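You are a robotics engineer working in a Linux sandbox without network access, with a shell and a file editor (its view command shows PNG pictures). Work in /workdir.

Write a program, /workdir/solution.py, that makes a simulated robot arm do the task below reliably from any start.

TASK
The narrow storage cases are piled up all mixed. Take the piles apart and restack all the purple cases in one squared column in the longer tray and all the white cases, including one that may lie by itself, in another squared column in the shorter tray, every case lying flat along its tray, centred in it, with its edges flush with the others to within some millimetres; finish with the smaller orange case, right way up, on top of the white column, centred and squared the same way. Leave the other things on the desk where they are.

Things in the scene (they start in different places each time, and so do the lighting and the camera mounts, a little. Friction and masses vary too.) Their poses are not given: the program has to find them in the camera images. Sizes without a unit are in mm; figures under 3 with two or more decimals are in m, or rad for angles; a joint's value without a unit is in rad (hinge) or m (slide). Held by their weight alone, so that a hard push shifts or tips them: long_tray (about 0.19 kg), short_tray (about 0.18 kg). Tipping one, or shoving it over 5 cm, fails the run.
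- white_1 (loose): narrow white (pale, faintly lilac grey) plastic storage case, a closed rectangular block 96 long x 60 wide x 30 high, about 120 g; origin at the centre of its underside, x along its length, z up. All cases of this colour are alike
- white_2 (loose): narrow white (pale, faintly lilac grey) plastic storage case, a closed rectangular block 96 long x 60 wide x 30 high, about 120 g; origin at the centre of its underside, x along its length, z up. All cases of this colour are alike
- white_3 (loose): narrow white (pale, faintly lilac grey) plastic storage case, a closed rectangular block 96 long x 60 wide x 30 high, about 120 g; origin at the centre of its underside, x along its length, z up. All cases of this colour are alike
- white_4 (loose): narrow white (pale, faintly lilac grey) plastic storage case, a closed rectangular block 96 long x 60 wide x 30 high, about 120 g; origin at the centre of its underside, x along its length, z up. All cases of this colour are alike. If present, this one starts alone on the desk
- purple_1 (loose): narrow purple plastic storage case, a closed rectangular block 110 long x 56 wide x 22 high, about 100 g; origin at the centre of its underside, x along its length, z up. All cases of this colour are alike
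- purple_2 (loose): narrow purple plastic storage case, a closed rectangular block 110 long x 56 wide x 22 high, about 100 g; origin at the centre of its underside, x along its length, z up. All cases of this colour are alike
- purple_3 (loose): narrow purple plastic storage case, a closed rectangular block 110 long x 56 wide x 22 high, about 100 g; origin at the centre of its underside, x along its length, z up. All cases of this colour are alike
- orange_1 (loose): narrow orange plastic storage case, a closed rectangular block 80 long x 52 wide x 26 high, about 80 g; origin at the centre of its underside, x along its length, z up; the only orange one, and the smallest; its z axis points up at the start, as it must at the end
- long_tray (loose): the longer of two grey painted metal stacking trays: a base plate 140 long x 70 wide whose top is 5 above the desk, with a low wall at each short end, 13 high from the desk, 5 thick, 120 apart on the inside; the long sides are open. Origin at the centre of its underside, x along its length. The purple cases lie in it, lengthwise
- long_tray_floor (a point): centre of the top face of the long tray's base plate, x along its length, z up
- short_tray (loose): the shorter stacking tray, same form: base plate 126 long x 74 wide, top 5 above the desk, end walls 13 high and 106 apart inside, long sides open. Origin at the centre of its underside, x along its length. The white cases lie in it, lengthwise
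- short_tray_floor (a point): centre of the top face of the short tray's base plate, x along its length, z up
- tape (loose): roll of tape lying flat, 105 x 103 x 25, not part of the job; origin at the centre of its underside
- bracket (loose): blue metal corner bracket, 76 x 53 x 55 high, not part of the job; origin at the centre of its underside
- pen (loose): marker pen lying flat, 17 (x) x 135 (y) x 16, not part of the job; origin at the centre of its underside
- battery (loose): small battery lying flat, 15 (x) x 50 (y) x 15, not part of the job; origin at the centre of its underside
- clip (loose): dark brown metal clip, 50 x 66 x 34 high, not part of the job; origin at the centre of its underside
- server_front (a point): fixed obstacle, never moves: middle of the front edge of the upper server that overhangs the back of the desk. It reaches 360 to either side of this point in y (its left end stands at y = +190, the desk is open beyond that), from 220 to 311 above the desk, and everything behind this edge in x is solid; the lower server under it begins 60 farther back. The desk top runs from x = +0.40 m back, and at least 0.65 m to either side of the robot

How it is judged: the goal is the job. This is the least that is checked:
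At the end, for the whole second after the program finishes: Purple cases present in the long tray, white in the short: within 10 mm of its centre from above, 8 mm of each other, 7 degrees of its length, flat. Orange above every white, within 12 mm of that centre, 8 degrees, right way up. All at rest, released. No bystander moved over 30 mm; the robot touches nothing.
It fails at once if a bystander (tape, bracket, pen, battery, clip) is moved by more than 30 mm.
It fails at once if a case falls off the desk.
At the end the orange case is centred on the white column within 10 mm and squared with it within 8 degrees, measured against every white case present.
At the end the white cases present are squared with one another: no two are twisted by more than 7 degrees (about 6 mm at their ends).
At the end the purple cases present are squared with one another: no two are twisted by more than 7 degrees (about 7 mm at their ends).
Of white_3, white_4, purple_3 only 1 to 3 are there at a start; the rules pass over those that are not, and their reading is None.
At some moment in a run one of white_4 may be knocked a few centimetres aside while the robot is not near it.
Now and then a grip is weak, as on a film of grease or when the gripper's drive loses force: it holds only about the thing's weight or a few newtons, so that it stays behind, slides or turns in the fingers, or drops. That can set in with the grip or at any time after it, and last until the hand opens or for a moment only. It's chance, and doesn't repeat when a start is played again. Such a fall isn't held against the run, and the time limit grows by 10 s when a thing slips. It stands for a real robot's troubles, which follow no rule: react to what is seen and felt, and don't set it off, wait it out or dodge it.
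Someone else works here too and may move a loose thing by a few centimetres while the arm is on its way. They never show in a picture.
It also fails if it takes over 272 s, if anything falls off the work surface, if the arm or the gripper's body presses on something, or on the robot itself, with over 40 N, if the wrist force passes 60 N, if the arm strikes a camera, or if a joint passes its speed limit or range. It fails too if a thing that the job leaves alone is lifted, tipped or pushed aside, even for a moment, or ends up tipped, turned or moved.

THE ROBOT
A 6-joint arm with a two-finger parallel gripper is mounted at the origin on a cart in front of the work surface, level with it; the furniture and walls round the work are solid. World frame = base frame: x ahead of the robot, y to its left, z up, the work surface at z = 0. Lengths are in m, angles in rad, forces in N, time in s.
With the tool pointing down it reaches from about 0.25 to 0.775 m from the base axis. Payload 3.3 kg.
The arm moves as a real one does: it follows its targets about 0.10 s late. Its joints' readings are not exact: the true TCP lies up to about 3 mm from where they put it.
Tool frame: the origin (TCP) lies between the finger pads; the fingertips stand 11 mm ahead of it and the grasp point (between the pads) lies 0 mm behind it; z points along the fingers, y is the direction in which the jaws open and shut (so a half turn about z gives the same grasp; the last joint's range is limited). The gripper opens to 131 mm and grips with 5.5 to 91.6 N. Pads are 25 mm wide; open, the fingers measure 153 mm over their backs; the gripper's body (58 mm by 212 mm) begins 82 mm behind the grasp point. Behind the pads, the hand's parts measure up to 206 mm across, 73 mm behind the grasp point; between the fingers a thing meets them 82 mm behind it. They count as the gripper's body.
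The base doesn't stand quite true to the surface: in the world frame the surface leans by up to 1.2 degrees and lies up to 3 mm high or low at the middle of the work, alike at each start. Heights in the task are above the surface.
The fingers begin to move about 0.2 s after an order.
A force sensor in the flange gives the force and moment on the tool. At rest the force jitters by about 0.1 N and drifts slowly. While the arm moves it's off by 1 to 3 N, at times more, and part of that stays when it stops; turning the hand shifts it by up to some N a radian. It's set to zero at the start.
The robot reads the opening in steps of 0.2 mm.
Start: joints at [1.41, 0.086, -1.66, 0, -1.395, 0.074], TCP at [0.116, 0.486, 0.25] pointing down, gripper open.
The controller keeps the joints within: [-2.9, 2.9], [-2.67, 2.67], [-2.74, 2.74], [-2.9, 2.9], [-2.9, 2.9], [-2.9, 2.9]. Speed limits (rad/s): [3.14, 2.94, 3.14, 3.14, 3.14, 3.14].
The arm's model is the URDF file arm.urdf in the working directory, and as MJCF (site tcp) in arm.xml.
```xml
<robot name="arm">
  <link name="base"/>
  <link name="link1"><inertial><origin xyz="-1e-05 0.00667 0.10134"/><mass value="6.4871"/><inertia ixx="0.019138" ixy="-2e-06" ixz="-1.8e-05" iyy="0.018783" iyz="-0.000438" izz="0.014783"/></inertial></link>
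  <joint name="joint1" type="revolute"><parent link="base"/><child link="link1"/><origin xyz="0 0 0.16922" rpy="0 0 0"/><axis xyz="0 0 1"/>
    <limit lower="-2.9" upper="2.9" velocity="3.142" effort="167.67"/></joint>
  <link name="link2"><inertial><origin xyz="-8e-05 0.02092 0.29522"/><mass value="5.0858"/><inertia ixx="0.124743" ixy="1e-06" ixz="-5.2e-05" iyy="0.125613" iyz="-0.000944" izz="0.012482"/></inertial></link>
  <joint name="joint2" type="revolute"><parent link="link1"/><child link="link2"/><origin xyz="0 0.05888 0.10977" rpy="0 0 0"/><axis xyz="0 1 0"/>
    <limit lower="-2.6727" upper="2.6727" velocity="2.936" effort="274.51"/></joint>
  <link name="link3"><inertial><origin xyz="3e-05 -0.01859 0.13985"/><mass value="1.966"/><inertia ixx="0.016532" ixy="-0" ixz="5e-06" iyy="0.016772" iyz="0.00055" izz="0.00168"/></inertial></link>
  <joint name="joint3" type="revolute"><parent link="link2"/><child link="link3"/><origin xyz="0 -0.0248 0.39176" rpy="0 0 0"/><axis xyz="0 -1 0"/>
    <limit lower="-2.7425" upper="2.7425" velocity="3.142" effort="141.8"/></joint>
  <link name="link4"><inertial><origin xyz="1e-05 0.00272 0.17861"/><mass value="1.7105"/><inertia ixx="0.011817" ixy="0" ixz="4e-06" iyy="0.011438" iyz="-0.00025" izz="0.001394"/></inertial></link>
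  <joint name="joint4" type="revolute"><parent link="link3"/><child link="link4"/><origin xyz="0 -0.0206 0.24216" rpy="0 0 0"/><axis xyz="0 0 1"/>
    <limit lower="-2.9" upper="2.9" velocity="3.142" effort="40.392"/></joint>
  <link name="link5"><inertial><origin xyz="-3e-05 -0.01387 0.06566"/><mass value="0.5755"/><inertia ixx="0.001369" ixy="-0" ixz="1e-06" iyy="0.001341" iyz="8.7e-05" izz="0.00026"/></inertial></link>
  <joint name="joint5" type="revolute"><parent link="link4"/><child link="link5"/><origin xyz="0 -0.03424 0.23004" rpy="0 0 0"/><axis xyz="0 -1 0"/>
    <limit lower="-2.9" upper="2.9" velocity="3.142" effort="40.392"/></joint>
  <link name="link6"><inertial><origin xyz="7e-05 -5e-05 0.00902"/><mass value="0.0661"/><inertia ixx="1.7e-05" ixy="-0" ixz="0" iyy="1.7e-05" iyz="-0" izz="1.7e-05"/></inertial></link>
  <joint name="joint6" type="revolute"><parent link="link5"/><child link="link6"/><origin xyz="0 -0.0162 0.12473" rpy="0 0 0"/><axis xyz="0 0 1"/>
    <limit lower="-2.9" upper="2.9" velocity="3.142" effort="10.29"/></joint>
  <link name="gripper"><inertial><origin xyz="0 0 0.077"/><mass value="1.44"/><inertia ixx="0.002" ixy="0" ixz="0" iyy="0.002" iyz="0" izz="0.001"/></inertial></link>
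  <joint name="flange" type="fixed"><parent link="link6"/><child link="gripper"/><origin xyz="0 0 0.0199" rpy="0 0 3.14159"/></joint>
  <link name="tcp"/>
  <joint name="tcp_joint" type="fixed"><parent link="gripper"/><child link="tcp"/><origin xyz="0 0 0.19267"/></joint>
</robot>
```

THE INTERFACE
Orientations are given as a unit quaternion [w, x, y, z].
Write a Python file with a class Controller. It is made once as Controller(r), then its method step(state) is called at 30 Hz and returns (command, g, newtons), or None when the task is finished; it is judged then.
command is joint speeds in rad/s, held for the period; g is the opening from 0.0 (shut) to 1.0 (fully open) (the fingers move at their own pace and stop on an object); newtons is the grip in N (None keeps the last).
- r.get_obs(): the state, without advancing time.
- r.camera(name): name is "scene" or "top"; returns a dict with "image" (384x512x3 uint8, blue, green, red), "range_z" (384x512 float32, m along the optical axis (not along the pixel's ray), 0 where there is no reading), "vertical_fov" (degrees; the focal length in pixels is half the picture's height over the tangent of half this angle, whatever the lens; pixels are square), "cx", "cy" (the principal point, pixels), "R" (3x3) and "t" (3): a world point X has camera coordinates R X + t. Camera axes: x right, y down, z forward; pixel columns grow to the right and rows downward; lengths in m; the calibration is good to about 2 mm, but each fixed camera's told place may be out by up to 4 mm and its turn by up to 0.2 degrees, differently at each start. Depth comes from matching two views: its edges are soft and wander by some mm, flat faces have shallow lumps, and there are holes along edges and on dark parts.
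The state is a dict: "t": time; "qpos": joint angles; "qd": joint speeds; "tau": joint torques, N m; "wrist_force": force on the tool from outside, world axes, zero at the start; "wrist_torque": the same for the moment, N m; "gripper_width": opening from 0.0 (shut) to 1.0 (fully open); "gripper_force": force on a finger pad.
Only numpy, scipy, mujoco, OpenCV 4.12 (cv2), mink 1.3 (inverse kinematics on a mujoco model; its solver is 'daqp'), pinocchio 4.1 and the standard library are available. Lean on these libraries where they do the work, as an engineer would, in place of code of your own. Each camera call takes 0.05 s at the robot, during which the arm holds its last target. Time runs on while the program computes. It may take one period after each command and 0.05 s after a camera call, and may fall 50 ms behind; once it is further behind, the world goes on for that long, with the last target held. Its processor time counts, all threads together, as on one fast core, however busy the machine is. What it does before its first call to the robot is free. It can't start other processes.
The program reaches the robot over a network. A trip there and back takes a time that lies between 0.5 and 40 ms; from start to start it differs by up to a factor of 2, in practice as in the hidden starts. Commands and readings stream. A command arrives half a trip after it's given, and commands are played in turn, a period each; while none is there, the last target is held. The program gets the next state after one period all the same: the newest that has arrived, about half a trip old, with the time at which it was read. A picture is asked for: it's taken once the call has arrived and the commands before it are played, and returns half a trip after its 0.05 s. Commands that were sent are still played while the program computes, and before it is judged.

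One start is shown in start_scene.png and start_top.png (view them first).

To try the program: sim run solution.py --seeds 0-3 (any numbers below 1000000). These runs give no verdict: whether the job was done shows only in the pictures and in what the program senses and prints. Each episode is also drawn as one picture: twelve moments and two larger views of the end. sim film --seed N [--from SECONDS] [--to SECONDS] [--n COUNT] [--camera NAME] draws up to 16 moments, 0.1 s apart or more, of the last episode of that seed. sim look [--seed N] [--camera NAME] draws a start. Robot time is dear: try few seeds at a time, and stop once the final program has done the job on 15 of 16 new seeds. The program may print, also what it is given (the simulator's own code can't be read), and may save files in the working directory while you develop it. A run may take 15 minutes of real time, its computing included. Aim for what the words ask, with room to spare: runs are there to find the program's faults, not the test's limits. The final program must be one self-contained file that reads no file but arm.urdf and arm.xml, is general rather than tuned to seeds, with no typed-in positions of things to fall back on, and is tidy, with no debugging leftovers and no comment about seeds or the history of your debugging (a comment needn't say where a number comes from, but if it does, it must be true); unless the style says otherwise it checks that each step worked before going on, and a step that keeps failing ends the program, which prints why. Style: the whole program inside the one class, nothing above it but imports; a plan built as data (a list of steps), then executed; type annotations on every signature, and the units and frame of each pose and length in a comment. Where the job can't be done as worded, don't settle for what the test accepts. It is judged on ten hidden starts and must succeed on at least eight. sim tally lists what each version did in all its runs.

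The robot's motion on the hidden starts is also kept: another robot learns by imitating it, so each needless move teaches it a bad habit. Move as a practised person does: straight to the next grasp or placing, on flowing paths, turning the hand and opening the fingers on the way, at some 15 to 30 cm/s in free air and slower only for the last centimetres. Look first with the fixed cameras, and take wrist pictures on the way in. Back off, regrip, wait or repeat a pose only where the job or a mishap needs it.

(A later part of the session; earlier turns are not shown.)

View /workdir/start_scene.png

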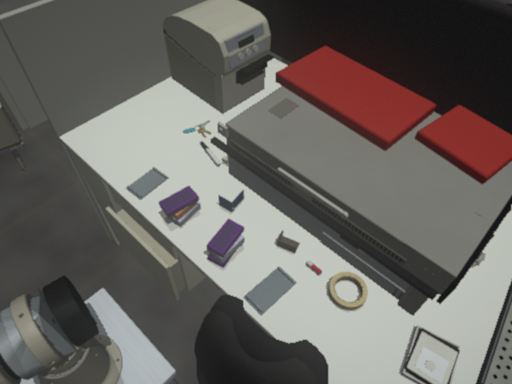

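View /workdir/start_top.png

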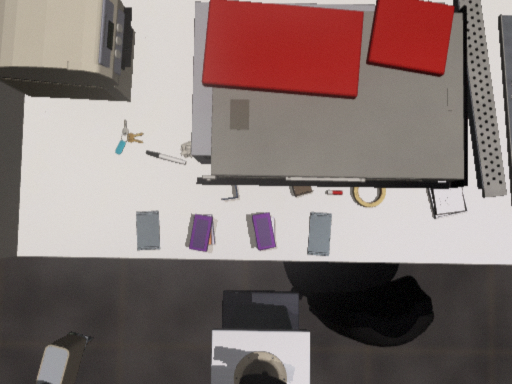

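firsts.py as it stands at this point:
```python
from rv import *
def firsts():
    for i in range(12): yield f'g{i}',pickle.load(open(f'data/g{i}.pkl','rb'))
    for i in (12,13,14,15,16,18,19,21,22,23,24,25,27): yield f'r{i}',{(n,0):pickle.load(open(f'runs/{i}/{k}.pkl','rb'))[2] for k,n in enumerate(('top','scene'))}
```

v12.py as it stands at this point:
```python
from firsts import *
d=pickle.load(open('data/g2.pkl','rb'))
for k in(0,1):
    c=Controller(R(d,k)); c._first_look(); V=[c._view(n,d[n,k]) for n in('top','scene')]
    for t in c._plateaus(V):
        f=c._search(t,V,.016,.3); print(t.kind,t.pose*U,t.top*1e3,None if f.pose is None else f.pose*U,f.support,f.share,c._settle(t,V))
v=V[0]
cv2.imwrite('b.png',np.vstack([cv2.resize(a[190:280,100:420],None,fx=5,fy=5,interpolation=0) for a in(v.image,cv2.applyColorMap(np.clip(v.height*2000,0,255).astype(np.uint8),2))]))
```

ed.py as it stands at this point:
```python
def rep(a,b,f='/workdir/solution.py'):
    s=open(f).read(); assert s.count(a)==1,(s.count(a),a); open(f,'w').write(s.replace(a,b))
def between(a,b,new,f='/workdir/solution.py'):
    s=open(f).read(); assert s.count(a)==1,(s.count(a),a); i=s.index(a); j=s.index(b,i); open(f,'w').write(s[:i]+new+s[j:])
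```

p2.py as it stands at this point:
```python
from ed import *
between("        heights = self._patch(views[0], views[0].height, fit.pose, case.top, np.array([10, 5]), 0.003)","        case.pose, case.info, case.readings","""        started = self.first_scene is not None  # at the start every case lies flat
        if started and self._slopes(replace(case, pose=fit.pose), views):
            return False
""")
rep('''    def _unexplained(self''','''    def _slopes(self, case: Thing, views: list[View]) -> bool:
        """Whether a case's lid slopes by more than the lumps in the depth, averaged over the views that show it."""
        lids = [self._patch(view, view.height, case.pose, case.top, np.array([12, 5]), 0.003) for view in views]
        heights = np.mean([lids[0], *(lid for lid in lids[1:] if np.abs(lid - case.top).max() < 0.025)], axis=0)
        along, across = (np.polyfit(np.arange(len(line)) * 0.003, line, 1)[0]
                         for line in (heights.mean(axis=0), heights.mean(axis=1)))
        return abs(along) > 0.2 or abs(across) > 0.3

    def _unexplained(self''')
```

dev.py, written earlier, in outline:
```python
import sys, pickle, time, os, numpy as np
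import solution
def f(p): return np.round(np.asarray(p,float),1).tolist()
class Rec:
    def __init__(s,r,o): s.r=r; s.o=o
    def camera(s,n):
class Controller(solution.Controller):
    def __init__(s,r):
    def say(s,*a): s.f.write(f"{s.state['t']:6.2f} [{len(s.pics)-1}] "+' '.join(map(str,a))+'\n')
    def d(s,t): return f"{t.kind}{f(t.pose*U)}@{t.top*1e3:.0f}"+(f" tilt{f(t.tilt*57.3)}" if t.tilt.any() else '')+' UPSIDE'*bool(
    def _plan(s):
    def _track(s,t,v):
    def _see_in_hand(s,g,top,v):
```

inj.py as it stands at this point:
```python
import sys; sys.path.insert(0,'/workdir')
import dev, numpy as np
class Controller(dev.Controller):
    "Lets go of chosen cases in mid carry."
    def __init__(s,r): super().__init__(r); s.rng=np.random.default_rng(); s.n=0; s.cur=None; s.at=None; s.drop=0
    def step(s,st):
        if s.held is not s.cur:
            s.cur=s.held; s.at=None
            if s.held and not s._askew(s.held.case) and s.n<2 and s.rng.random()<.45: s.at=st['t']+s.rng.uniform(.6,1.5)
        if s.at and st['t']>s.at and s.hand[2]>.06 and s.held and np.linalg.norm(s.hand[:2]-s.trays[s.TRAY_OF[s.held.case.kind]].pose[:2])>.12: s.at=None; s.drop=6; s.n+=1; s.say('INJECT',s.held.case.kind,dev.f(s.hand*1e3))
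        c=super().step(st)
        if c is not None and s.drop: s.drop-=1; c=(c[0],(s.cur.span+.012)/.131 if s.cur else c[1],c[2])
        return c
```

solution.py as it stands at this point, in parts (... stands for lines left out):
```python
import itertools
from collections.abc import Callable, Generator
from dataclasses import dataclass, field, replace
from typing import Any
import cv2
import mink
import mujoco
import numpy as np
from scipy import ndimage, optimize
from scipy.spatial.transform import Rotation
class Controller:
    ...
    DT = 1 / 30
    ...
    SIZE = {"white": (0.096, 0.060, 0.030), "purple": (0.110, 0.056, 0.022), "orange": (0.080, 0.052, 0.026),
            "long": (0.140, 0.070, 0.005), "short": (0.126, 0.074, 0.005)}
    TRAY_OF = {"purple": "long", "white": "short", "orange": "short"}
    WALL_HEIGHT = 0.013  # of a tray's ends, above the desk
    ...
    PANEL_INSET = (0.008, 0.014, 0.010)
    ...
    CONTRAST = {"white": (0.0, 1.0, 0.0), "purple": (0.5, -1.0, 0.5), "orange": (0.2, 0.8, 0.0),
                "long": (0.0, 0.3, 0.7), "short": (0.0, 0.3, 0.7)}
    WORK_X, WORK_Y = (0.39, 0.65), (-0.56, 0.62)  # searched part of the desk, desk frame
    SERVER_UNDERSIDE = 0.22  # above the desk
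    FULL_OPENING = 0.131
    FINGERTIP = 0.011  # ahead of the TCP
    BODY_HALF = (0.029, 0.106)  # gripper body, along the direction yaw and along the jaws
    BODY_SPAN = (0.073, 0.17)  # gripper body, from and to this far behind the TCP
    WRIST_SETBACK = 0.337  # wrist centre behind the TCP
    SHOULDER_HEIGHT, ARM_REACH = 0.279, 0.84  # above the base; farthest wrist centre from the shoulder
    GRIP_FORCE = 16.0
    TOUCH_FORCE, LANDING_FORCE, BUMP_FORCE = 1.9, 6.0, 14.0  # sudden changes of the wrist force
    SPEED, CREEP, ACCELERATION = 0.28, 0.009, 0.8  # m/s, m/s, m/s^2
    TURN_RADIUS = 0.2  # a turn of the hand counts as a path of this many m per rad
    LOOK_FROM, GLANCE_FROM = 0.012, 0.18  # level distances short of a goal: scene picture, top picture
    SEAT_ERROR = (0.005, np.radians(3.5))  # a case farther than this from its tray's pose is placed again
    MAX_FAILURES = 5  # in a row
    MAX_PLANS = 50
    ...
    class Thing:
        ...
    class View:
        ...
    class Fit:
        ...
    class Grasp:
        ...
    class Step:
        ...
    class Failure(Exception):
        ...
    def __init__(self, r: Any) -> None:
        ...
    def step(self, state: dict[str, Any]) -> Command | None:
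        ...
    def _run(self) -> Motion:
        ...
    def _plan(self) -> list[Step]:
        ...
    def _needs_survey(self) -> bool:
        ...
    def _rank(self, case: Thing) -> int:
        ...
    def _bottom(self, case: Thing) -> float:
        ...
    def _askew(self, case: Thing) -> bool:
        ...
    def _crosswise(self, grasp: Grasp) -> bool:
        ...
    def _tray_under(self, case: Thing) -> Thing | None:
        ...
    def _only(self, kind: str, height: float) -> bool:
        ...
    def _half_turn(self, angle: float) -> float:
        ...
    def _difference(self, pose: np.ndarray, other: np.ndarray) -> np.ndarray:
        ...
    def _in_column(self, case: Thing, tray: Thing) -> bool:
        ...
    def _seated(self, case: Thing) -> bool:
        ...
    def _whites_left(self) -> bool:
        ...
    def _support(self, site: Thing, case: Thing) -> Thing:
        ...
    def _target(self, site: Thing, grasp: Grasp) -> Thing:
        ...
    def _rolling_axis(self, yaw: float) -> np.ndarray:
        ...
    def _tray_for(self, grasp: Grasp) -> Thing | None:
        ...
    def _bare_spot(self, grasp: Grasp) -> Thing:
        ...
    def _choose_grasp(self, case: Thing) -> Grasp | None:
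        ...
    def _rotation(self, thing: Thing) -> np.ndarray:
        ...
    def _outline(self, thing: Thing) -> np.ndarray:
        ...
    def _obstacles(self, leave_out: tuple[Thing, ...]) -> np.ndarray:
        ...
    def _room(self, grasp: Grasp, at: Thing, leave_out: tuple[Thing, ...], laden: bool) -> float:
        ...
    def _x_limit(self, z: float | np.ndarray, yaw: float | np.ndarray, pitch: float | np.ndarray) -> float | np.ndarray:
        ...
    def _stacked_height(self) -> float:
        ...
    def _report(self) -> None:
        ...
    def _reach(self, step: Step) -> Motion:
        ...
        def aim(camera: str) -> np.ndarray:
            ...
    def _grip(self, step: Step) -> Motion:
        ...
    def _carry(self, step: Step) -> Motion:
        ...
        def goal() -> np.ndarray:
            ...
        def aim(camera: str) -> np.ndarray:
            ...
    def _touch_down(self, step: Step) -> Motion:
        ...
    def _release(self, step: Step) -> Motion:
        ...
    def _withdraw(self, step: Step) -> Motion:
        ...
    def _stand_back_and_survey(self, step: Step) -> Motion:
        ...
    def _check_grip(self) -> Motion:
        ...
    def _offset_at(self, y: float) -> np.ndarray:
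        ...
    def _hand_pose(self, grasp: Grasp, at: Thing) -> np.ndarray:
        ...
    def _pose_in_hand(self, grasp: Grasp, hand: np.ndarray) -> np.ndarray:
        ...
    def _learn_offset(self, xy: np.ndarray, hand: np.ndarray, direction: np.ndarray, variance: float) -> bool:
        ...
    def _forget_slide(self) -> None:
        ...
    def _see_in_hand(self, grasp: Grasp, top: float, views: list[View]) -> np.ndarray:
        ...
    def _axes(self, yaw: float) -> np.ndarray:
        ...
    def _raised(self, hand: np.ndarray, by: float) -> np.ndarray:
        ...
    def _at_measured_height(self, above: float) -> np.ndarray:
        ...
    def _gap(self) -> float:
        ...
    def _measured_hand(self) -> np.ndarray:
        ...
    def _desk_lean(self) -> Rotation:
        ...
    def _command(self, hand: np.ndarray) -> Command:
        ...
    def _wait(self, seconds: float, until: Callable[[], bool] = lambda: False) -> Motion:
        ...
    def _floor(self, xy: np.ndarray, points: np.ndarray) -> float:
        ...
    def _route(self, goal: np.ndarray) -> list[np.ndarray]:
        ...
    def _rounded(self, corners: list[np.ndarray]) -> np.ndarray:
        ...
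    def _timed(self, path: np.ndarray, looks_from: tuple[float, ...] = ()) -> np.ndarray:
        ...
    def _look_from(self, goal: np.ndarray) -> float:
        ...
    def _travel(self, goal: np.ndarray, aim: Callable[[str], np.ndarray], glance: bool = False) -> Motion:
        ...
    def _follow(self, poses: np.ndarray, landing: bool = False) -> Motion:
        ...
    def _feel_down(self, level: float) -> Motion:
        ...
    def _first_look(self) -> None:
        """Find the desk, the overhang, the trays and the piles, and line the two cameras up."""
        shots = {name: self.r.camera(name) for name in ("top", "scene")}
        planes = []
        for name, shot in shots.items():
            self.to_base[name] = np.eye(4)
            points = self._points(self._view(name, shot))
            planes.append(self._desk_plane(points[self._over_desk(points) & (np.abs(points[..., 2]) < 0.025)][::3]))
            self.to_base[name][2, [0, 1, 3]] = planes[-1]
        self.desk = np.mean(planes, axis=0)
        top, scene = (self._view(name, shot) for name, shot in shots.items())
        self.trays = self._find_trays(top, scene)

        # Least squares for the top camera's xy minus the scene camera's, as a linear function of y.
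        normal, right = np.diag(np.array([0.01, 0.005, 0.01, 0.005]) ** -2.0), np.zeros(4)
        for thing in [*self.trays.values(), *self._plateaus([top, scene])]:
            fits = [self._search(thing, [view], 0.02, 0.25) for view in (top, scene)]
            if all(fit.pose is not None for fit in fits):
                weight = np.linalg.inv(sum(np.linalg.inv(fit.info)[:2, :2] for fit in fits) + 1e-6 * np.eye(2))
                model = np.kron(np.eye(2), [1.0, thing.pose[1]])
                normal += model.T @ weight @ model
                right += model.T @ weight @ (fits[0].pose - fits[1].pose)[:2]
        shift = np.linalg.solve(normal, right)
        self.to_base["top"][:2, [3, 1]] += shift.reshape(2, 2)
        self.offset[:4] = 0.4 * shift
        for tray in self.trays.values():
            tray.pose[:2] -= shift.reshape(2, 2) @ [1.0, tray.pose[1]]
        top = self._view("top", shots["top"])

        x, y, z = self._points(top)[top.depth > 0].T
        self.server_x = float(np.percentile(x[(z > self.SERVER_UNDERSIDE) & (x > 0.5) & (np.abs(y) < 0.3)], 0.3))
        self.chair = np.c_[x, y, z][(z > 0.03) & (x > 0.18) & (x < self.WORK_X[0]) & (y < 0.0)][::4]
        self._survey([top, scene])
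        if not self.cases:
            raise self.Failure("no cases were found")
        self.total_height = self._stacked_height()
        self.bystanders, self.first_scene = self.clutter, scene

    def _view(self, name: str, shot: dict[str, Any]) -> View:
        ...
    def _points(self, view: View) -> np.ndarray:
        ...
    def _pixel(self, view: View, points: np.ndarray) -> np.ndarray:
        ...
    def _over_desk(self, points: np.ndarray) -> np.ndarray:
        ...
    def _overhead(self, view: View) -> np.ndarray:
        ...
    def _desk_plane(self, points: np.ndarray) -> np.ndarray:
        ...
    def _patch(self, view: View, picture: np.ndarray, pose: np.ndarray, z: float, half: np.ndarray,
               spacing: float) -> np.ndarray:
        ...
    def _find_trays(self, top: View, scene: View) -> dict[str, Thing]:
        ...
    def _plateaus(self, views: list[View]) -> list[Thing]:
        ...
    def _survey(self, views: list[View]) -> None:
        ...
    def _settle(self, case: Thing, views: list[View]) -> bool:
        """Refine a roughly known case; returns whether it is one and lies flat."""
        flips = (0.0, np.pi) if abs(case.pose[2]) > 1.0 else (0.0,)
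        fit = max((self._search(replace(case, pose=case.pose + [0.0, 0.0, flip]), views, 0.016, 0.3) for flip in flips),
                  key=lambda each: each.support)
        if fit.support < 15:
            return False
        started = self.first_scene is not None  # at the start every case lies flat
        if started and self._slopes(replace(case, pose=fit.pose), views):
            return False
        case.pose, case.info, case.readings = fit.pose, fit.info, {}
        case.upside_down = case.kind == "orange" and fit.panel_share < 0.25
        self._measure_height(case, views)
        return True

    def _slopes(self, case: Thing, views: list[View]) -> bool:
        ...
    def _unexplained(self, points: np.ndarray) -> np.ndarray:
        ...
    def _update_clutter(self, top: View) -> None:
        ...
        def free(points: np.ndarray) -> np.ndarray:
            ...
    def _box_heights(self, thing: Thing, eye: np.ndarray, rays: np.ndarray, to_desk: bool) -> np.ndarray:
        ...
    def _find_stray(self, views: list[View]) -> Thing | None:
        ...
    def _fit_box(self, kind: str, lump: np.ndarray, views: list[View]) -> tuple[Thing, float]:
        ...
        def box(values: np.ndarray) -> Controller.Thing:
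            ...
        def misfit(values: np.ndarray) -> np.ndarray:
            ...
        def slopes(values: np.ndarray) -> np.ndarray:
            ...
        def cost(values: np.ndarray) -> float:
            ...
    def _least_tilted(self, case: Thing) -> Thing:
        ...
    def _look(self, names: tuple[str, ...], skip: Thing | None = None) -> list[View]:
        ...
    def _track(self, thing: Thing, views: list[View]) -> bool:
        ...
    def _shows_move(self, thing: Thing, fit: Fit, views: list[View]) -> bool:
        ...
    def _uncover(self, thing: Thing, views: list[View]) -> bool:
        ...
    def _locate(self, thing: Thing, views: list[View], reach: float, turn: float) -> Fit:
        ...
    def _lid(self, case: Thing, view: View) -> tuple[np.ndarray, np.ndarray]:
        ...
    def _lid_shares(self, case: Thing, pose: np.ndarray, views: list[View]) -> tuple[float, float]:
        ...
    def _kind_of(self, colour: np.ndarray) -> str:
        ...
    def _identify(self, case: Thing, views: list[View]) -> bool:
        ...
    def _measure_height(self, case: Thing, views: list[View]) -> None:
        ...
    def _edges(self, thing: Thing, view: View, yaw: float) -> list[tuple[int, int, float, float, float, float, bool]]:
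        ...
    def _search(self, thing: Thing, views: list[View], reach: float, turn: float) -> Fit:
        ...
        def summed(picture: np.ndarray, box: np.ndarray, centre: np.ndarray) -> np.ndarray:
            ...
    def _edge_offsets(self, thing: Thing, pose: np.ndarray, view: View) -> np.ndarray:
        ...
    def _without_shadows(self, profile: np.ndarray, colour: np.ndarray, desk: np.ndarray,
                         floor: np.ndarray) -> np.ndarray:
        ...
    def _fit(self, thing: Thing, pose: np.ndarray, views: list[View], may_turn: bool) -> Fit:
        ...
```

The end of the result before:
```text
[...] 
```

```bash
cd /workdir && cat > v12.py <<'E'
from firsts import *
for nm,d in firsts():
  for k in(0,1):
    if ('top',k) not in d: continue
    c=Controller(R(d,k)); c._first_look(); V=[c._view(n,d[n,k]) for n in('top','scene')]; s=[]
    for t in c._plateaus(V):
        f=c._search(t,V,.016,.3); g=[c._search(t,[v],.016,.3).support for v in V]
        s.append(f"{t.kind[0]}{t.top*1e3:.0f}@{t.pose[1]*1e3:.0f} {f.support:.0f}{g} {'FAIL'+str(t.pose*U) if f.pose is None else (t.pose-f.pose)*U}")
    print(nm,len(c.cases),*s,sep=' | ')
E
python v12.py
```

```text
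g0 | 3 | w108@374 107[55.0, 51.0] [-1.4 -4.2 -7. ] | p74@199 109[48.0, 59.0] [ 0.4  1.5 -5.1] | w30@-188 112[54.0, 56.0] [ -3.5   3.9 -10.8]
g0 | 3 | w108@376 107[55.0, 52.0] [-0.6 -2.1 -3.8] | p74@196 109[48.0, 59.0] [ 1.3 -1.1 -2.5] | w30@-189 111[54.0, 56.0] [-2.7  3.  -1.5]
g1 | 3 | p78@197 101[53.0, 50.0] [ 0.  -1.1  3.2] | w52@-371 109[51.0, 56.0] [-1.3  3.7 -6.6] | w30@375 86[42.0, 45.0] [-1.3 -3.3 -1.9]
g1 | 3 | p78@195 95[49.0, 51.0] [-0.1 -2.4  5.8] | w52@-369 108[51.0, 56.0] [-4.2  5.6 -1.9] | w30@376 87[46.0, 45.0] [ 1.4 -2.5 -9.5]
g2 | 2 | p78@3 111[53.0, 58.0] [ 5.  -0.4 -2.1] | p74@-379 113[60.0, 52.0] [-3.8  4.  -3.9]
g2 | 2 | p78@3 109[53.0, 57.0] [ 4.9 -0.7 -2.5] | p74@-377 114[60.0, 53.0] [-4.9  5.7 -0.8]
g3 | 3 | w108@376 88[51.0, 38.0] [-2.4 -2.3  1.3] | p74@-371 110[60.0, 49.0] [-1.2  3.   3.4] | w30@-193 63[11.0, 40.0] [-2.3  2.4  4.9]
g3 | 3 | w108@375 87[53.0, 38.0] [-2.6 -3.1 -2. ] | p74@-370 109[59.0, 50.0] [-2.5  4.   4. ] | w30@-194 63[11.0, 40.0] [-3.3  1.2 -0.2]
g4 | 3 | w108@189 84[52.0, 39.0] [-0.5 -2.6  6.2] | p74@-369 109[57.0, 52.0] [-2.4  3.4 -0.8] | w30@2 68[11.0, 40.0] [-2.2  0.3  7.2]
g4 | 3 | w108@189 86[53.0, 40.0] [-2.2 -2.6 -0. ] | p74@-369 106[55.0, 52.0] [-0.1  3.1  0.2] | w30@-1 63[11.0, 39.0] [-1.2 -2.1  1.6]
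g5 | 3 | w108@-188 77[42.0, 39.0] [3.  2.2 0.1] | p74@190 112[53.0, 60.0] [ 3.4 -2.9  1.4] | w30@-378 82[42.0, 40.0] [-1.9 -1.1 -4.4]
g5 | 3 | w108@-189 83[48.0, 40.0] [4.6 0.8 1.2] | p74@191 109[51.0, 58.0] [ 3.1 -1.6  3.5] | w30@-377 81[43.0, 40.0] [ 3.2 -0.2 -7.2]
g6 | 2 | p78@379 107[53.0, 54.0] [ 1.4 -1.2  0.1] | p74@-372 106[59.0, 49.0] [2.5 2.  2.3]
g6 | 2 | p78@378 107[51.0, 54.0] [-0.8 -2.5  0.9] | p74@-374 107[59.0, 48.0] [3.2 0.4 0.3]
g7 | 3 | p78@384 113[59.0, 57.0] [-4.5 -4.4  3.2] | w52@192 106[51.0, 56.0] [ 1.4 -2.1 -8.4] | w30@4 95[40.0, 54.0] [-3.9  0.8 -5.6]
g7 | 3 | p78@384 110[55.0, 57.0] [-4.7 -4.7  6.6] | w52@193 104[51.0, 56.0] [ -1.1  -1.5 -11.3] | w30@4 91[42.0, 53.0] [-3.8  1.3 -4.8]
g8 | 3 | w108@-7 87[29.0, 55.0] [-0.7  0.3  7.9] | p74@387 116[58.0, 58.0] [ 1.6 -4.2 -3.1] | w30@188 78[26.0, 55.0] [-2.8 -2.  -8.5]
g8 | 3 | w108@-6 87[30.0, 55.0] [3.2 1.1 6.2] | p74@386 115[58.0, 58.0] [-0.7 -4.3 -0.2] | w30@189 74[11.0, 56.0] [ -0.8  -0.9 -12.8] | w16@365 11[0.0, 11.0] FAIL[496.6 365.1  21.1]
g9 | 3 | w108@-178 102[47.0, 55.0] [-4.   1.3 -2.7] | p74@-374 104[58.0, 46.0] [ 0.8  2.1 -1.6] | w30@186 99[45.0, 55.0] [ 2.4 -1.4 -7.5]
g9 | 3 | w108@-178 102[48.0, 54.0] [0.8 1.7 1.1] | p74@-375 107[60.0, 47.0] [-0.3  1.9 -3.5] | w30@186 101[44.0, 54.0] [ 0.3 -1.6 -1.2]
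g10 | 3 | w108@192 103[52.0, 51.0] [ 0.5 -1.9 -0.9] | p74@-190 103[47.0, 57.0] [-0.7  4.7  0.5] | w30@376 101[55.0, 47.0] [ 3.7 -5.  -2.1]
g10 | 3 | w108@192 106[52.0, 51.0] [ 1.5 -1.4 -2.1] | p74@-193 103[46.0, 57.0] [-0.8  2.1 -0.1] | w30@376 102[56.0, 47.0] [ 1.4 -4.9 -3.4]
g11 | 3 | w108@-383 90[46.0, 43.0] [5.1 3.7 0.1] | p74@-185 107[52.0, 57.0] [3.3 2.1 0.5] | w30@183 96[38.0, 56.0] [-1.1 -0.5 -1. ]
g11 | 3 | w108@-384 90[45.0, 43.0] [5.7 2.4 1.7] | p74@-187 106[52.0, 57.0] [ 0.   0.8 -2.6] | w30@184 96[41.0, 54.0] [-0.5  0.8  3.1]
r12 | 3 | w108@-7 87[29.0, 55.0] [-0.7  0.3  7.9] | p74@387 116[58.0, 58.0] [ 1.6 -4.2 -3.1] | w30@188 78[26.0, 55.0] [-2.8 -2.  -8.5]
r13 | 2 | w108@382 102[51.0, 53.0] [-0.9 -3.9  0.4] | p74@-4 104[48.0, 58.0] [-1.8 -3.3  0.1]
r14 | 3 | w108@192 103[52.0, 51.0] [ 0.5 -1.9 -0.9] | p74@-190 103[47.0, 57.0] [-0.7  4.7  0.5] | w30@376 101[55.0, 47.0] [ 3.7 -5.  -2.1]
r15 | 3 | w108@-178 102[47.0, 55.0] [-4.   1.3 -2.7] | p74@-374 104[58.0, 46.0] [ 0.8  2.1 -1.6] | w30@186 99[45.0, 55.0] [ 2.4 -1.4 -7.5]
r16 | 3 | w108@386 83[47.0, 38.0] [ 1.3 -2.7  5.8] | p74@-2 105[53.0, 58.0] [-0.8 -2.   0.8] | w30@183 69[11.0, 40.0] [-3.6 -0.3  1.3] | w29@365 11[0.0, 11.0] FAIL[487.6 364.5  18. ]
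r18 | 2 | p78@-185 112[58.0, 55.0] [1.  3.8 0. ] | p74@-378 101[59.0, 42.0] [ 1.3  1.8 -0.6]
r19 | 3 | p78@-185 116[59.0, 56.0] [-3.2  1.1  2. ] | w52@-372 93[54.0, 38.0] [ 1.3  2.2 -2.5] | w30@384 101[47.0, 51.0] [-2.5 -0.5 -6.8]
r21 | 3 | w108@3 97[50.0, 53.0] [-0.  -1.  -0.1] | w52@379 103[56.0, 47.0] [ 2.8 -5.8 -4.3] | w30@190 90[43.0, 49.0] [-3.  -3.1 -2.5]
r22 | 3 | w108@378 100[51.0, 51.0] [ 0.3 -1.8 -7.4] | p74@-1 105[44.0, 57.0] [1.8 0.8 1.9] | w30@-376 91[49.0, 42.0] [-5.3 -0.1  3. ] | w15@363 11[4.0, 8.0] FAIL[502.3 363.2  40.9]
r23 | 2 | w108@-375 110[56.0, 55.0] [-1.4  3.  -8.4] | p74@-14 101[43.0, 58.0] [-0.7  0.   5.7] | o14@112 11[7.0, 9.0] FAIL[579.8 112.1  85.4]
r24 | 3 | w108@-197 98[43.0, 55.0] [-0.1  2.9 -5. ] | p74@-380 109[58.0, 51.0] [-0.3  5.5 -6.5] | w30@4 97[41.0, 56.0] [-1.2  0.1  1. ]
r25 | 2 | p78@376 98[48.0, 50.0] [ 0.2 -3.7  6.4] | p74@-186 105[58.0, 47.0] [ 2.5  4.5 -1.6]
r27 | 2 | w108@377 91[48.0, 45.0] [-0.6 -2.3  4.9] | w52@-379 85[52.0, 33.0] [0.2 1.2 1.5]
```

```bash
cd /workdir && cat > p2.py <<'E'
from ed import *
rep("views, 0.016, 0.3) for flip in flips),\n                  key=lambda each: each.support)","views, 0.016, 0.42)\n                   for flip in flips), key=lambda each: each.support)")
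rep("fits = [self._search(thing, [view], 0.02, 0.25)","fits = [self._search(thing, [view], 0.02, 0.35)")
E
python p2.py; cat > inj.py <<'E'
import sys; sys.path.insert(0,'/workdir')
import dev, numpy as np
class Controller(dev.Controller):
    "Lets go of chosen cases as they leave a pile."
    def __init__(s,r): super().__init__(r); s.rng=np.random.default_rng(); s.done=set(); s.cur=None; s.at=None; s.drop=0
    def step(s,st):
        if s.held is not s.cur:
            s.cur=s.held; s.at=None
            if s.held and not s._askew(s.held.case):
                k=s.held.case.kind=='orange'
                if k not in s.done and s._bottom(s.held.case)>(.02 if k else .045): s.at=s.rng.uniform(.006,.02); s.done.add(k); s.p0=s.hand[:2].copy()
        if s.at and s.held and np.linalg.norm(s.hand[:2]-s.p0)>s.at: s.say('INJECT',s.held.case.kind,round(s.at,3)); s.at=None; s.drop=6
        c=super().step(st)
        if c is not None and s.drop: s.drop-=1; c=(c[0],(s.cur.span+.012)/.131 if s.cur else c[1],c[2])
        return c
E
sim run inj.py --seeds 20,23,24,25
```

```text
seed 20: ran (58.25 s, 0.42 s of it while the program computed)
  peaks (forces smoothed over 0.04 s; joint_speed as a share of its limit): {'wrist_N': 24.17, 'joint_speed': 0.45}; upsets: ['short_tray was moved 26 mm at 8.5 s']
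  printed:
    run 29
    4.7 s: the purple case fell out of the hand
    37.5 s: the orange case fell out of the hand
    Column with purple on top: 71 mm high, 0.4 mm and 0.3 degrees off its tray
    Column with orange on top: 91 mm high, 2.9 mm and 0.5 degrees off its tray
seed 23: ran (106.98 s, 3.92 s of it while the program computed)
  peaks (forces smoothed over 0.04 s; joint_speed as a share of its limit): {'wrist_N': 34.91, 'joint_speed': 0.38}; upsets: ['short_tray was moved 27 mm at 6.8 s', 'white_4 knocked at 35.4 s']
  printed:
    run 30
    13.1 s: the white case fell out of the hand
    30.3 s: the orange case slipped and stayed behind
    47.5 s: no remaining case can be seen, gripped and placed
    49.4 s: no remaining case can be seen, gripped and placed
    50.3 s: no remaining case can be seen, gripped and placed
    55.5 s: the hand bumped into something
    Column with purple on top: 71 mm high, 2.6 mm and 0.0 degrees off its tray
    Column with orange on top: 151 mm high, 0.8 mm and 0.2 degrees off its tray
seed 24: ran (69.76 s, 0.36 s of it while the program computed)
  peaks (forces smoothed over 0.04 s; joint_speed as a share of its limit): {'wrist_N': 21.63, 'joint_speed': 0.3}; upsets: ['short_tray was moved 35 mm at 2.2 s', 'white_4 knocked at 43.3 s']
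  printed:
    run 31
    11.8 s: the white case fell out of the hand
    51.2 s: the orange case fell out of the hand
    Column with purple on top: 71 mm high, 2.5 mm and 0.1 degrees off its tray
    Column with orange on top: 151 mm high, 0.2 mm and 0.2 degrees off its tray
seed 25: ran (76.03 s, 4.36 s of it while the program computed)
  peaks (forces smoothed over 0.04 s; joint_speed as a share of its limit): {'wrist_N': 53.65, 'joint_speed': 0.45}
  printed:
    run 28
    24.6 s: the purple case fell out of the hand
    44.9 s: the orange case fell out of the hand
    51.8 s: the hand bumped into something
    61.2 s: the jaws closed to 112 mm on the white case
    70.6 s: the jaws closed to 112 mm on the white case
    73.7 s: no remaining case can be seen, gripped and placed
    Stopped after 5 failures in a row: no remaining case can be seen, gripped and placed
seed 20 drawn, picture: /workdir/pics/film_47_20.png
seed 23 drawn, picture: /workdir/pics/film_47_23.png
seed 24 drawn, picture: /workdir/pics/film_47_24.png
seed 25 drawn, picture: /workdir/pics/film_47_25.png
4 run
```

```bash
cd /workdir && grep -E "PLAN|INJ|MISS" logs/30.txt | cut -c1-330; echo; grep -E "PLAN|INJ|MISS" logs/28.txt | cut -c1-330 | tail -14; echo;  grep -A3 -E "INJ" logs/29.txt logs/31.txt| cut -c1-250; sim film --seed 25 --from 43 --to 74 --n 16
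```

```text
  0.00 [1] PLAN ['_reach'] white[472.6, 383.6, -4.5]@30 -> short[467.6, -376.6, 5.6]@5 g [-0.0, 0.0, 0.0, 92.0] | white[465.5, -186.4, -7.4]@108 purple[473.6, 192.1, -17.6]@74 white[472.6, 383.6, -4.5]@30
  9.54 [7] PLAN ['_reach'] white[465.5, -186.4, -7.4]@108 -> short[485.7, -360.5, 5.7]@5 g [0.0, 0.0, 0.0, 92.0] | white[465.5, -186.4, -7.4]@108 purple[473.5, 192.2, -17.2]@74 white[486.3, -359.1, 5.7]@35
 12.43 [10] INJECT white 0.006
 13.07 [12]   track scene white [0.0, 0.0, 0.0] white[465.4, -186.4, -7.4]@108 MISSING
 13.07 [12] PLAN ['_stand_back_and_survey'] | purple[473.5, 192.2, -17.4]@74 white[486.1, -358.5, 6.0]@35 white[465.4, -186.4, -7.4]@108
 15.66 [14] PLAN ['_reach'] purple[473.1, 190.8, -18.8]@78 -> long[472.3, 0.9, -2.7]@5 g [-0.0, 0.0, 0.0, 88.0] | purple[463.2, -191.8, -15.6]@78 purple[473.1, 190.8, -18.8]@78 white[490.0, -336.8, -77.1]@34 tilt[-2.5, -3.6]
 21.99 [20] PLAN ['_reach'] purple[463.1, -191.7, -15.4]@78 -> long[472.0, 0.8, -2.8]@5 g [-0.0, 0.0, 0.0, 88.0] | purple[463.1, -191.7, -15.4]@78 white[490.0, -336.8, -77.1]@34 tilt[-2.5, -3.6] white[470.3, 192.4, -8.8]@56 purple[474.0, 1.4, -2.8]@27
 26.96 [26] PLAN ['_reach'] orange[457.8, -186.0, -22.3]@56 -> None[478.9, 350.0, 5.7]@0 g [0.0, 0.0, 0.0, 84.0] | white[490.0, -336.8, -77.1]@34 tilt[-2.5, -3.6] white[470.2, 191.7, -8.3]@56 orange[457.8, -186.0, -22.3]@56 purple[474.0, 2.2, -2.9]@49
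 29.79 [29] INJECT orange 0.015
 30.32 [30] PLAN ['_reach'] orange[454.7, -184.7, -21.6]@56 -> None[478.9, 350.0, 5.7]@0 g [-0.0, 0.0, 0.0, 84.0] | white[490.0, -336.8, -77.1]@34 tilt[-2.5, -3.6] white[470.2, 191.6, -8.3]@56 purple[474.3, 3.1, -3.2]@49 orange[454.7, -184.7, -21.6]@56
 36.05 [35] PLAN ['_reach'] white[470.2, 191.8, -8.2]@56 -> None[478.9, 500.0, 5.7]@0 g [-0.0, 0.0, 0.0, 92.0] | white[490.0, -336.8, -77.1]@34 tilt[-2.5, -3.6] white[470.2, 191.8, -8.2]@56 purple[474.1, 3.1, -2.8]@49 white[456.4, -189.4, -11.1]@30 orange[478.9, 350.0, 5.7]@26
 42.14 [40] PLAN ['_reach'] purple[470.7, 194.1, -7.9]@22 -> long[472.0, 0.8, -2.8]@5 g [0.0, 0.0, 0.0, 88.0] | white[490.0, -336.8, -77.1]@34 tilt[-2.5, -3.6] purple[474.0, 3.1, -2.8]@49 white[456.6, -189.4, -11.1]@30 orange[479.1, 352.4, 6.0]@26 purple[470.7, 194.1, -7.9]@22 white[478.9, 500.0, 5.7]@30
 47.54 [46] PLAN ['_stand_back_and_survey'] | white[490.0, -336.8, -77.1]@34 tilt[-2.5, -3.6] white[456.6, -189.4, -10.8]@30 orange[479.5, 352.9, 5.4]@26 white[481.5, 504.7, 5.2]@30 purple[473.7, 2.1, -2.7]@71
 49.38 [48] PLAN ['_stand_back_and_survey'] | purple[473.9, 2.8, -2.9]@71 white[481.3, 504.3, 5.6]@30 white[456.6, -189.4, -10.8]@30 orange[479.6, 352.8, 6.0]@26 white[486.4, -333.5, -82.1]@34 tilt[-3.1, -3.7]
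 50.33 [50] PLAN ['_stand_back_and_survey'] | purple[473.6, 2.9, -2.7]@71 white[481.2, 504.3, 5.5]@30 white[456.6, -189.4, -11.0]@30 orange[479.4, 352.7, 6.5]@26 white[491.9, -332.6, -81.5]@35 tilt[-0.5, -5.3] white[482.3, -372.0, 3.2]@35
 51.92 [52] PLAN ['_reach'] white[485.5, -333.7, -87.9]@34 tilt[-2.6, -3.7] -> None[478.2, 160.0, 0.7]@0 g [1.6, 0.0, -15.0, 128.0] | purple[473.7, 2.8, -2.8]@71 white[456.6, -189.3, -11.0]@30 white[481.0, 504.3, 5.3]@30 orange[479.6, 352.8, 6.1]@26 white[485.5, -333.7, -87.9]@34 tilt[-2.6, -3.7]
 55.50 [53] PLAN ['_stand_back_and_survey'] | purple[473.9, 2.7, -2.9]@71 white[456.7, -189.4, -11.0]@30 white[481.0, 504.3, 5.3]@30 orange[479.6, 352.8, 6.1]@26 white[485.5, -333.7, -87.9]@34 tilt[-2.6, -3.7]
 58.47 [55] PLAN ['_reach'] white[485.3, -301.3, 1.5]@30 -> None[478.2, 160.0, 0.7]@0 g [-1.6, 0.0, 0.0, 128.0] | purple[473.7, 2.9, -2.7]@71 white[483.4, -372.9, -0.4]@35 white[456.6, -189.4, -11.0]@30 white[485.3, -301.3, 1.5]@30 white[481.1, 504.3, 5.6]@30 orange[479.5, 353.0, 5.3]@26
 66.52 [60] PLAN ['_reach'] white[483.4, -373.1, -0.7]@35 -> short[484.0, -353.3, 1.7]@5 g [0.0, 0.0, 0.0, 92.0] | purple[473.7, 2.6, -2.5]@71 white[483.4, -373.1, -0.7]@35 white[456.6, -189.4, -11.0]@30 white[481.3, 505.1, 5.9]@30 orange[479.5, 352.6, 6.0]@26 white[478.2, 160.0, 0.7]@30
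 72.91 [66] PLAN ['_reach'] white[456.6, -189.4, -11.0]@30 -> short[484.0, -353.3, 1.7]@5 g [-0.0, 0.0, 0.0, 92.0] | purple[473.7, 2.7, -2.7]@71 white[456.6, -189.4, -11.0]@30 white[481.4, 504.7, 5.7]@30 orange[479.6, 352.7, 5.5]@26 white[476.6, 159.4, 0.8]@30 white[484.6, -353.5, 1.7]@35
 77.95 [73] PLAN ['_reach'] white[476.4, 159.9, 1.5]@30 -> short[484.0, -353.3, 1.7]@5 g [0.0, 0.0, 0.0, 92.0] | purple[473.7, 2.8, -2.8]@71 white[481.3, 504.8, 6.0]@30 orange[479.6, 352.7, 5.3]@26 white[476.4, 159.9, 1.5]@30 white[484.8, -353.8, 1.6]@65
 85.79 [80] PLAN ['_reach'] white[481.3, 505.1, 6.0]@30 -> short[484.0, -353.3, 1.7]@5 g [-0.0, 0.0, 0.0, 92.0] | purple[473.7, 2.9, -2.7]@71 white[481.3, 505.1, 6.0]@30 orange[479.6, 352.8, 5.3]@26 white[484.4, -353.9, 1.7]@95
 95.58 [86] PLAN ['_reach'] orange[479.6, 352.7, 5.6]@26 -> short[484.0, -353.3, 1.7]@5 g [-0.0, 0.0, 0.0, 84.0] | purple[473.8, 2.8, -2.7]@71 orange[479.6, 352.7, 5.6]@26 white[483.7, -353.8, 1.8]@125
104.32 [92] PLAN [] | purple[473.8, 2.8, -2.8]@71 orange[484.5, -353.8, 1.7]@151
105.38 [94] PLAN [] | purple[473.8, 2.8, -2.8]@71 orange[484.4, -354.0, 1.5]@151

 21.04 [20] PLAN ['_reach'] purple[461.5, -380.7, -9.1]@78 -> long[460.8, -189.2, 0.8]@5 g [-0.0, 0.0, 0.0, 88.0] | purple[461.5, -380.7, -9.1]@78 white[458.3, -6.9, -1.8]@65 purple[461.4, -188.9, 0.8]@27
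 23.92 [23] INJECT purple 0.016
 24.55 [23] PLAN ['_stand_back_and_survey'] | white[458.3, -6.9, -1.8]@65 purple[461.6, -188.6, 0.8]@27 purple[461.5, -380.7, -9.1]@78
 27.22 [25] PLAN ['_reach'] purple[452.2, -294.8, -0.8]@22 -> None[465.0, 155.0, 0.8]@0 g [1.6, 0.0, 0.0, 131.0] | white[458.2, -6.9, -1.6]@65 orange[467.0, -379.2, -0.8]@56 purple[461.6, -188.6, 0.7]@27 purple[452.2, -294.8, -0.8]@22
 34.92 [30] PLAN ['_reach'] purple[465.0, 155.0, 0.8]@22 -> long[460.8, -189.2, 0.8]@5 g [0.0, 0.0, 0.0, 88.0] | white[458.2, -6.8, -1.7]@65 orange[466.9, -379.1, -1.1]@56 purple[461.6, -188.5, 0.7]@27 purple[465.0, 155.0, 0.8]@22
 41.34 [37] PLAN ['_reach'] orange[466.8, -379.1, -1.2]@56 -> None[465.0, 155.0, -2.1]@0 g [0.0, 0.0, 0.0, 84.0] | white[458.3, -6.9, -1.8]@65 orange[466.8, -379.1, -1.2]@56 purple[461.7, -189.0, 0.8]@49
 44.22 [40] INJECT orange 0.009
 44.85 [40] PLAN ['_stand_back_and_survey'] | white[458.3, -6.8, -1.8]@65 purple[461.5, -188.7, 0.9]@49 orange[466.8, -379.1, -1.3]@56
 47.52 [42] PLAN ['_reach'] white[475.7, -359.3, -85.1]@30 tilt[-3.5, -3.6] -> None[465.0, 155.0, -2.1]@0 g [1.6, 0.0, 15.0, 128.0] | white[458.2, -6.8, -1.8]@65 purple[461.6, -188.7, 0.9]@49 white[475.7, -359.3, -85.1]@30 tilt[-3.5, -3.6] white[438.6, -342.4, 83.4]@13 tilt[-16.3, -81.9]
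 51.83 [43] PLAN ['_stand_back_and_survey'] | white[458.3, -6.8, -1.8]@65 purple[461.6, -188.7, 0.9]@49 white[475.7, -359.3, -85.1]@30 tilt[-3.5, -3.6] white[438.6, -342.4, 83.4]@13 tilt[-16.3, -81.9]
 54.89 [45] PLAN ['_reach'] white[477.4, -358.1, -87.9]@30 tilt[-4.5, -6.0] -> None[465.0, 155.0, -2.1]@0 g [1.6, 0.1, 15.0, 128.0] | white[458.2, -6.8, -1.4]@65 purple[461.6, -188.7, 0.8]@49 white[477.4, -358.1, -87.9]@30 tilt[-4.5, -6.0] white[435.1, -361.5, 88.0]@13 tilt[-8.4, -70.6]
 61.23 [47] PLAN ['_stand_back_and_survey'] | white[458.1, -6.8, -1.6]@65 purple[461.8, -188.7, 0.8]@49 white[477.4, -358.1, -87.9]@30 tilt[-4.5, -6.0] white[435.1, -361.5, 88.0]@13 tilt[-8.4, -70.6]
 64.36 [49] PLAN ['_reach'] white[472.9, -364.5, -81.5]@31 tilt[-4.3, -4.8] -> None[465.0, 155.0, -2.1]@0 g [1.6, 0.0, 15.0, 128.0] | white[458.2, -6.9, -1.6]@65 purple[461.6, -188.7, 0.9]@49 white[472.9, -364.5, -81.5]@31 tilt[-4.3, -4.8] white[440.8, -365.0, 75.8]@13 tilt[15.5, 86.2]
 70.58 [51] PLAN ['_stand_back_and_survey'] | white[458.2, -6.9, -1.8]@65 purple[461.7, -188.7, 0.9]@49 white[472.9, -364.5, -81.5]@31 tilt[-4.3, -4.8] white[440.8, -365.0, 75.8]@13 tilt[15.5, 86.2]

logs/29.txt:  4.05 [4] INJECT purple 0.015
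logs/29.txt-  4.68 [4] PLAN ['_stand_back_and_survey'] | purple[462.6, -190.9, -17.8]@74 purple[489.3, 379.5, -0.3]@78
logs/29.txt-  6.35 [6] PLAN ['_reach'] purple[461.6, -191.0, -18.1]@74 -> long[476.7, 0.8, 7.0]@5 g [0.0, 0.0, 0.0, 88.0] | purple[461.6, -191.0, -18.1]@74 orange[486.3, 382.7, -1.1]@56 purple[476.1, 294.7, -1.6]@22
logs/29.txt-  8.64 [7]   track scene short [-21.9, 17.9, -0.9] short[440.6, -358.7, -4.9]@5 
--
logs/29.txt: 36.86 [38] INJECT orange 0.008
logs/29.txt- 37.49 [39]   track scene orange [0.0, 0.0, 0.0] orange[486.3, 382.9, -1.0]@56 MISSING
logs/29.txt- 37.49 [39] PLAN ['_stand_back_and_survey'] | white[443.0, -360.4, -5.4]@35 purple[477.2, 0.6, 6.6]@71 orange[486.3, 382.9, -1.0]@56
logs/29.txt- 39.27 [41] PLAN ['_reach'] white[482.3, 380.2, -2.4]@30 -> short[442.1, -360.6, -4.1]@5 g [0.0, 0.0, -15.0, 76.0] | purple[477.1, 0.5, 6.6]@71 white[442.4, -360.0, -5.9]@35 white[482.3, 380.2, -2.4]@30 orange[488.1, 299.9, 12.9]@26
--
logs/31.txt: 11.12 [10] INJECT white 0.017
logs/31.txt- 11.75 [10] PLAN ['_stand_back_and_survey'] | purple[461.3, 198.8, -24.9]@74 white[438.7, -10.6, -7.6]@35 white[465.4, -383.4, 14.2]@108
logs/31.txt- 14.42 [12] PLAN ['_reach'] white[440.1, -258.0, 9.7]@30 -> short[438.3, -9.6, -7.3]@5 g [-0.0, 0.0, 0.0, 92.0] | purple[460.5, -385.3, 4.6]@78 purple[461.2, 198.8, -24.5]@74 white[438.7, -10.6, -7.5]@35 white[440.1, -258.0, 9.7]@30
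logs/31.txt- 17.77 [15]   inhand pick [-0.1, 0.1, 0.0] off [0.7, 0.7, -1.8, 4.5, 0.4]  dz 0.0 F [1.2, 2.1, 0.0]
--
logs/31.txt: 50.53 [47] INJECT orange 0.019
logs/31.txt- 51.17 [47] PLAN ['_stand_back_and_survey'] | white[438.9, -10.0, -7.5]@95 purple[459.6, 381.9, 2.2]@71 orange[457.3, -381.5, 5.6]@56
logs/31.txt- 53.87 [49] PLAN ['_reach'] white[455.2, -380.3, 0.1]@30 -> short[438.3, -9.6, -7.3]@5 g [-0.0, 0.0, 0.0, 76.0] | white[438.9, -9.9, -7.6]@95 purple[459.3, 382.0, 2.5]@71 white[455.2, -380.3, 0.1]@30 orange[447.3, -300.0, 1.4]@26
logs/31.txt- 57.63 [52]   inhand pick [0.0, 0.0, 0.0] off [2.1, 2.3, -1.5, 4.9, 0.6] NOFIT dz 0.0 F [2.7, 2.8, 0.1]
picture: /workdir/pics/part_2_25.png
```

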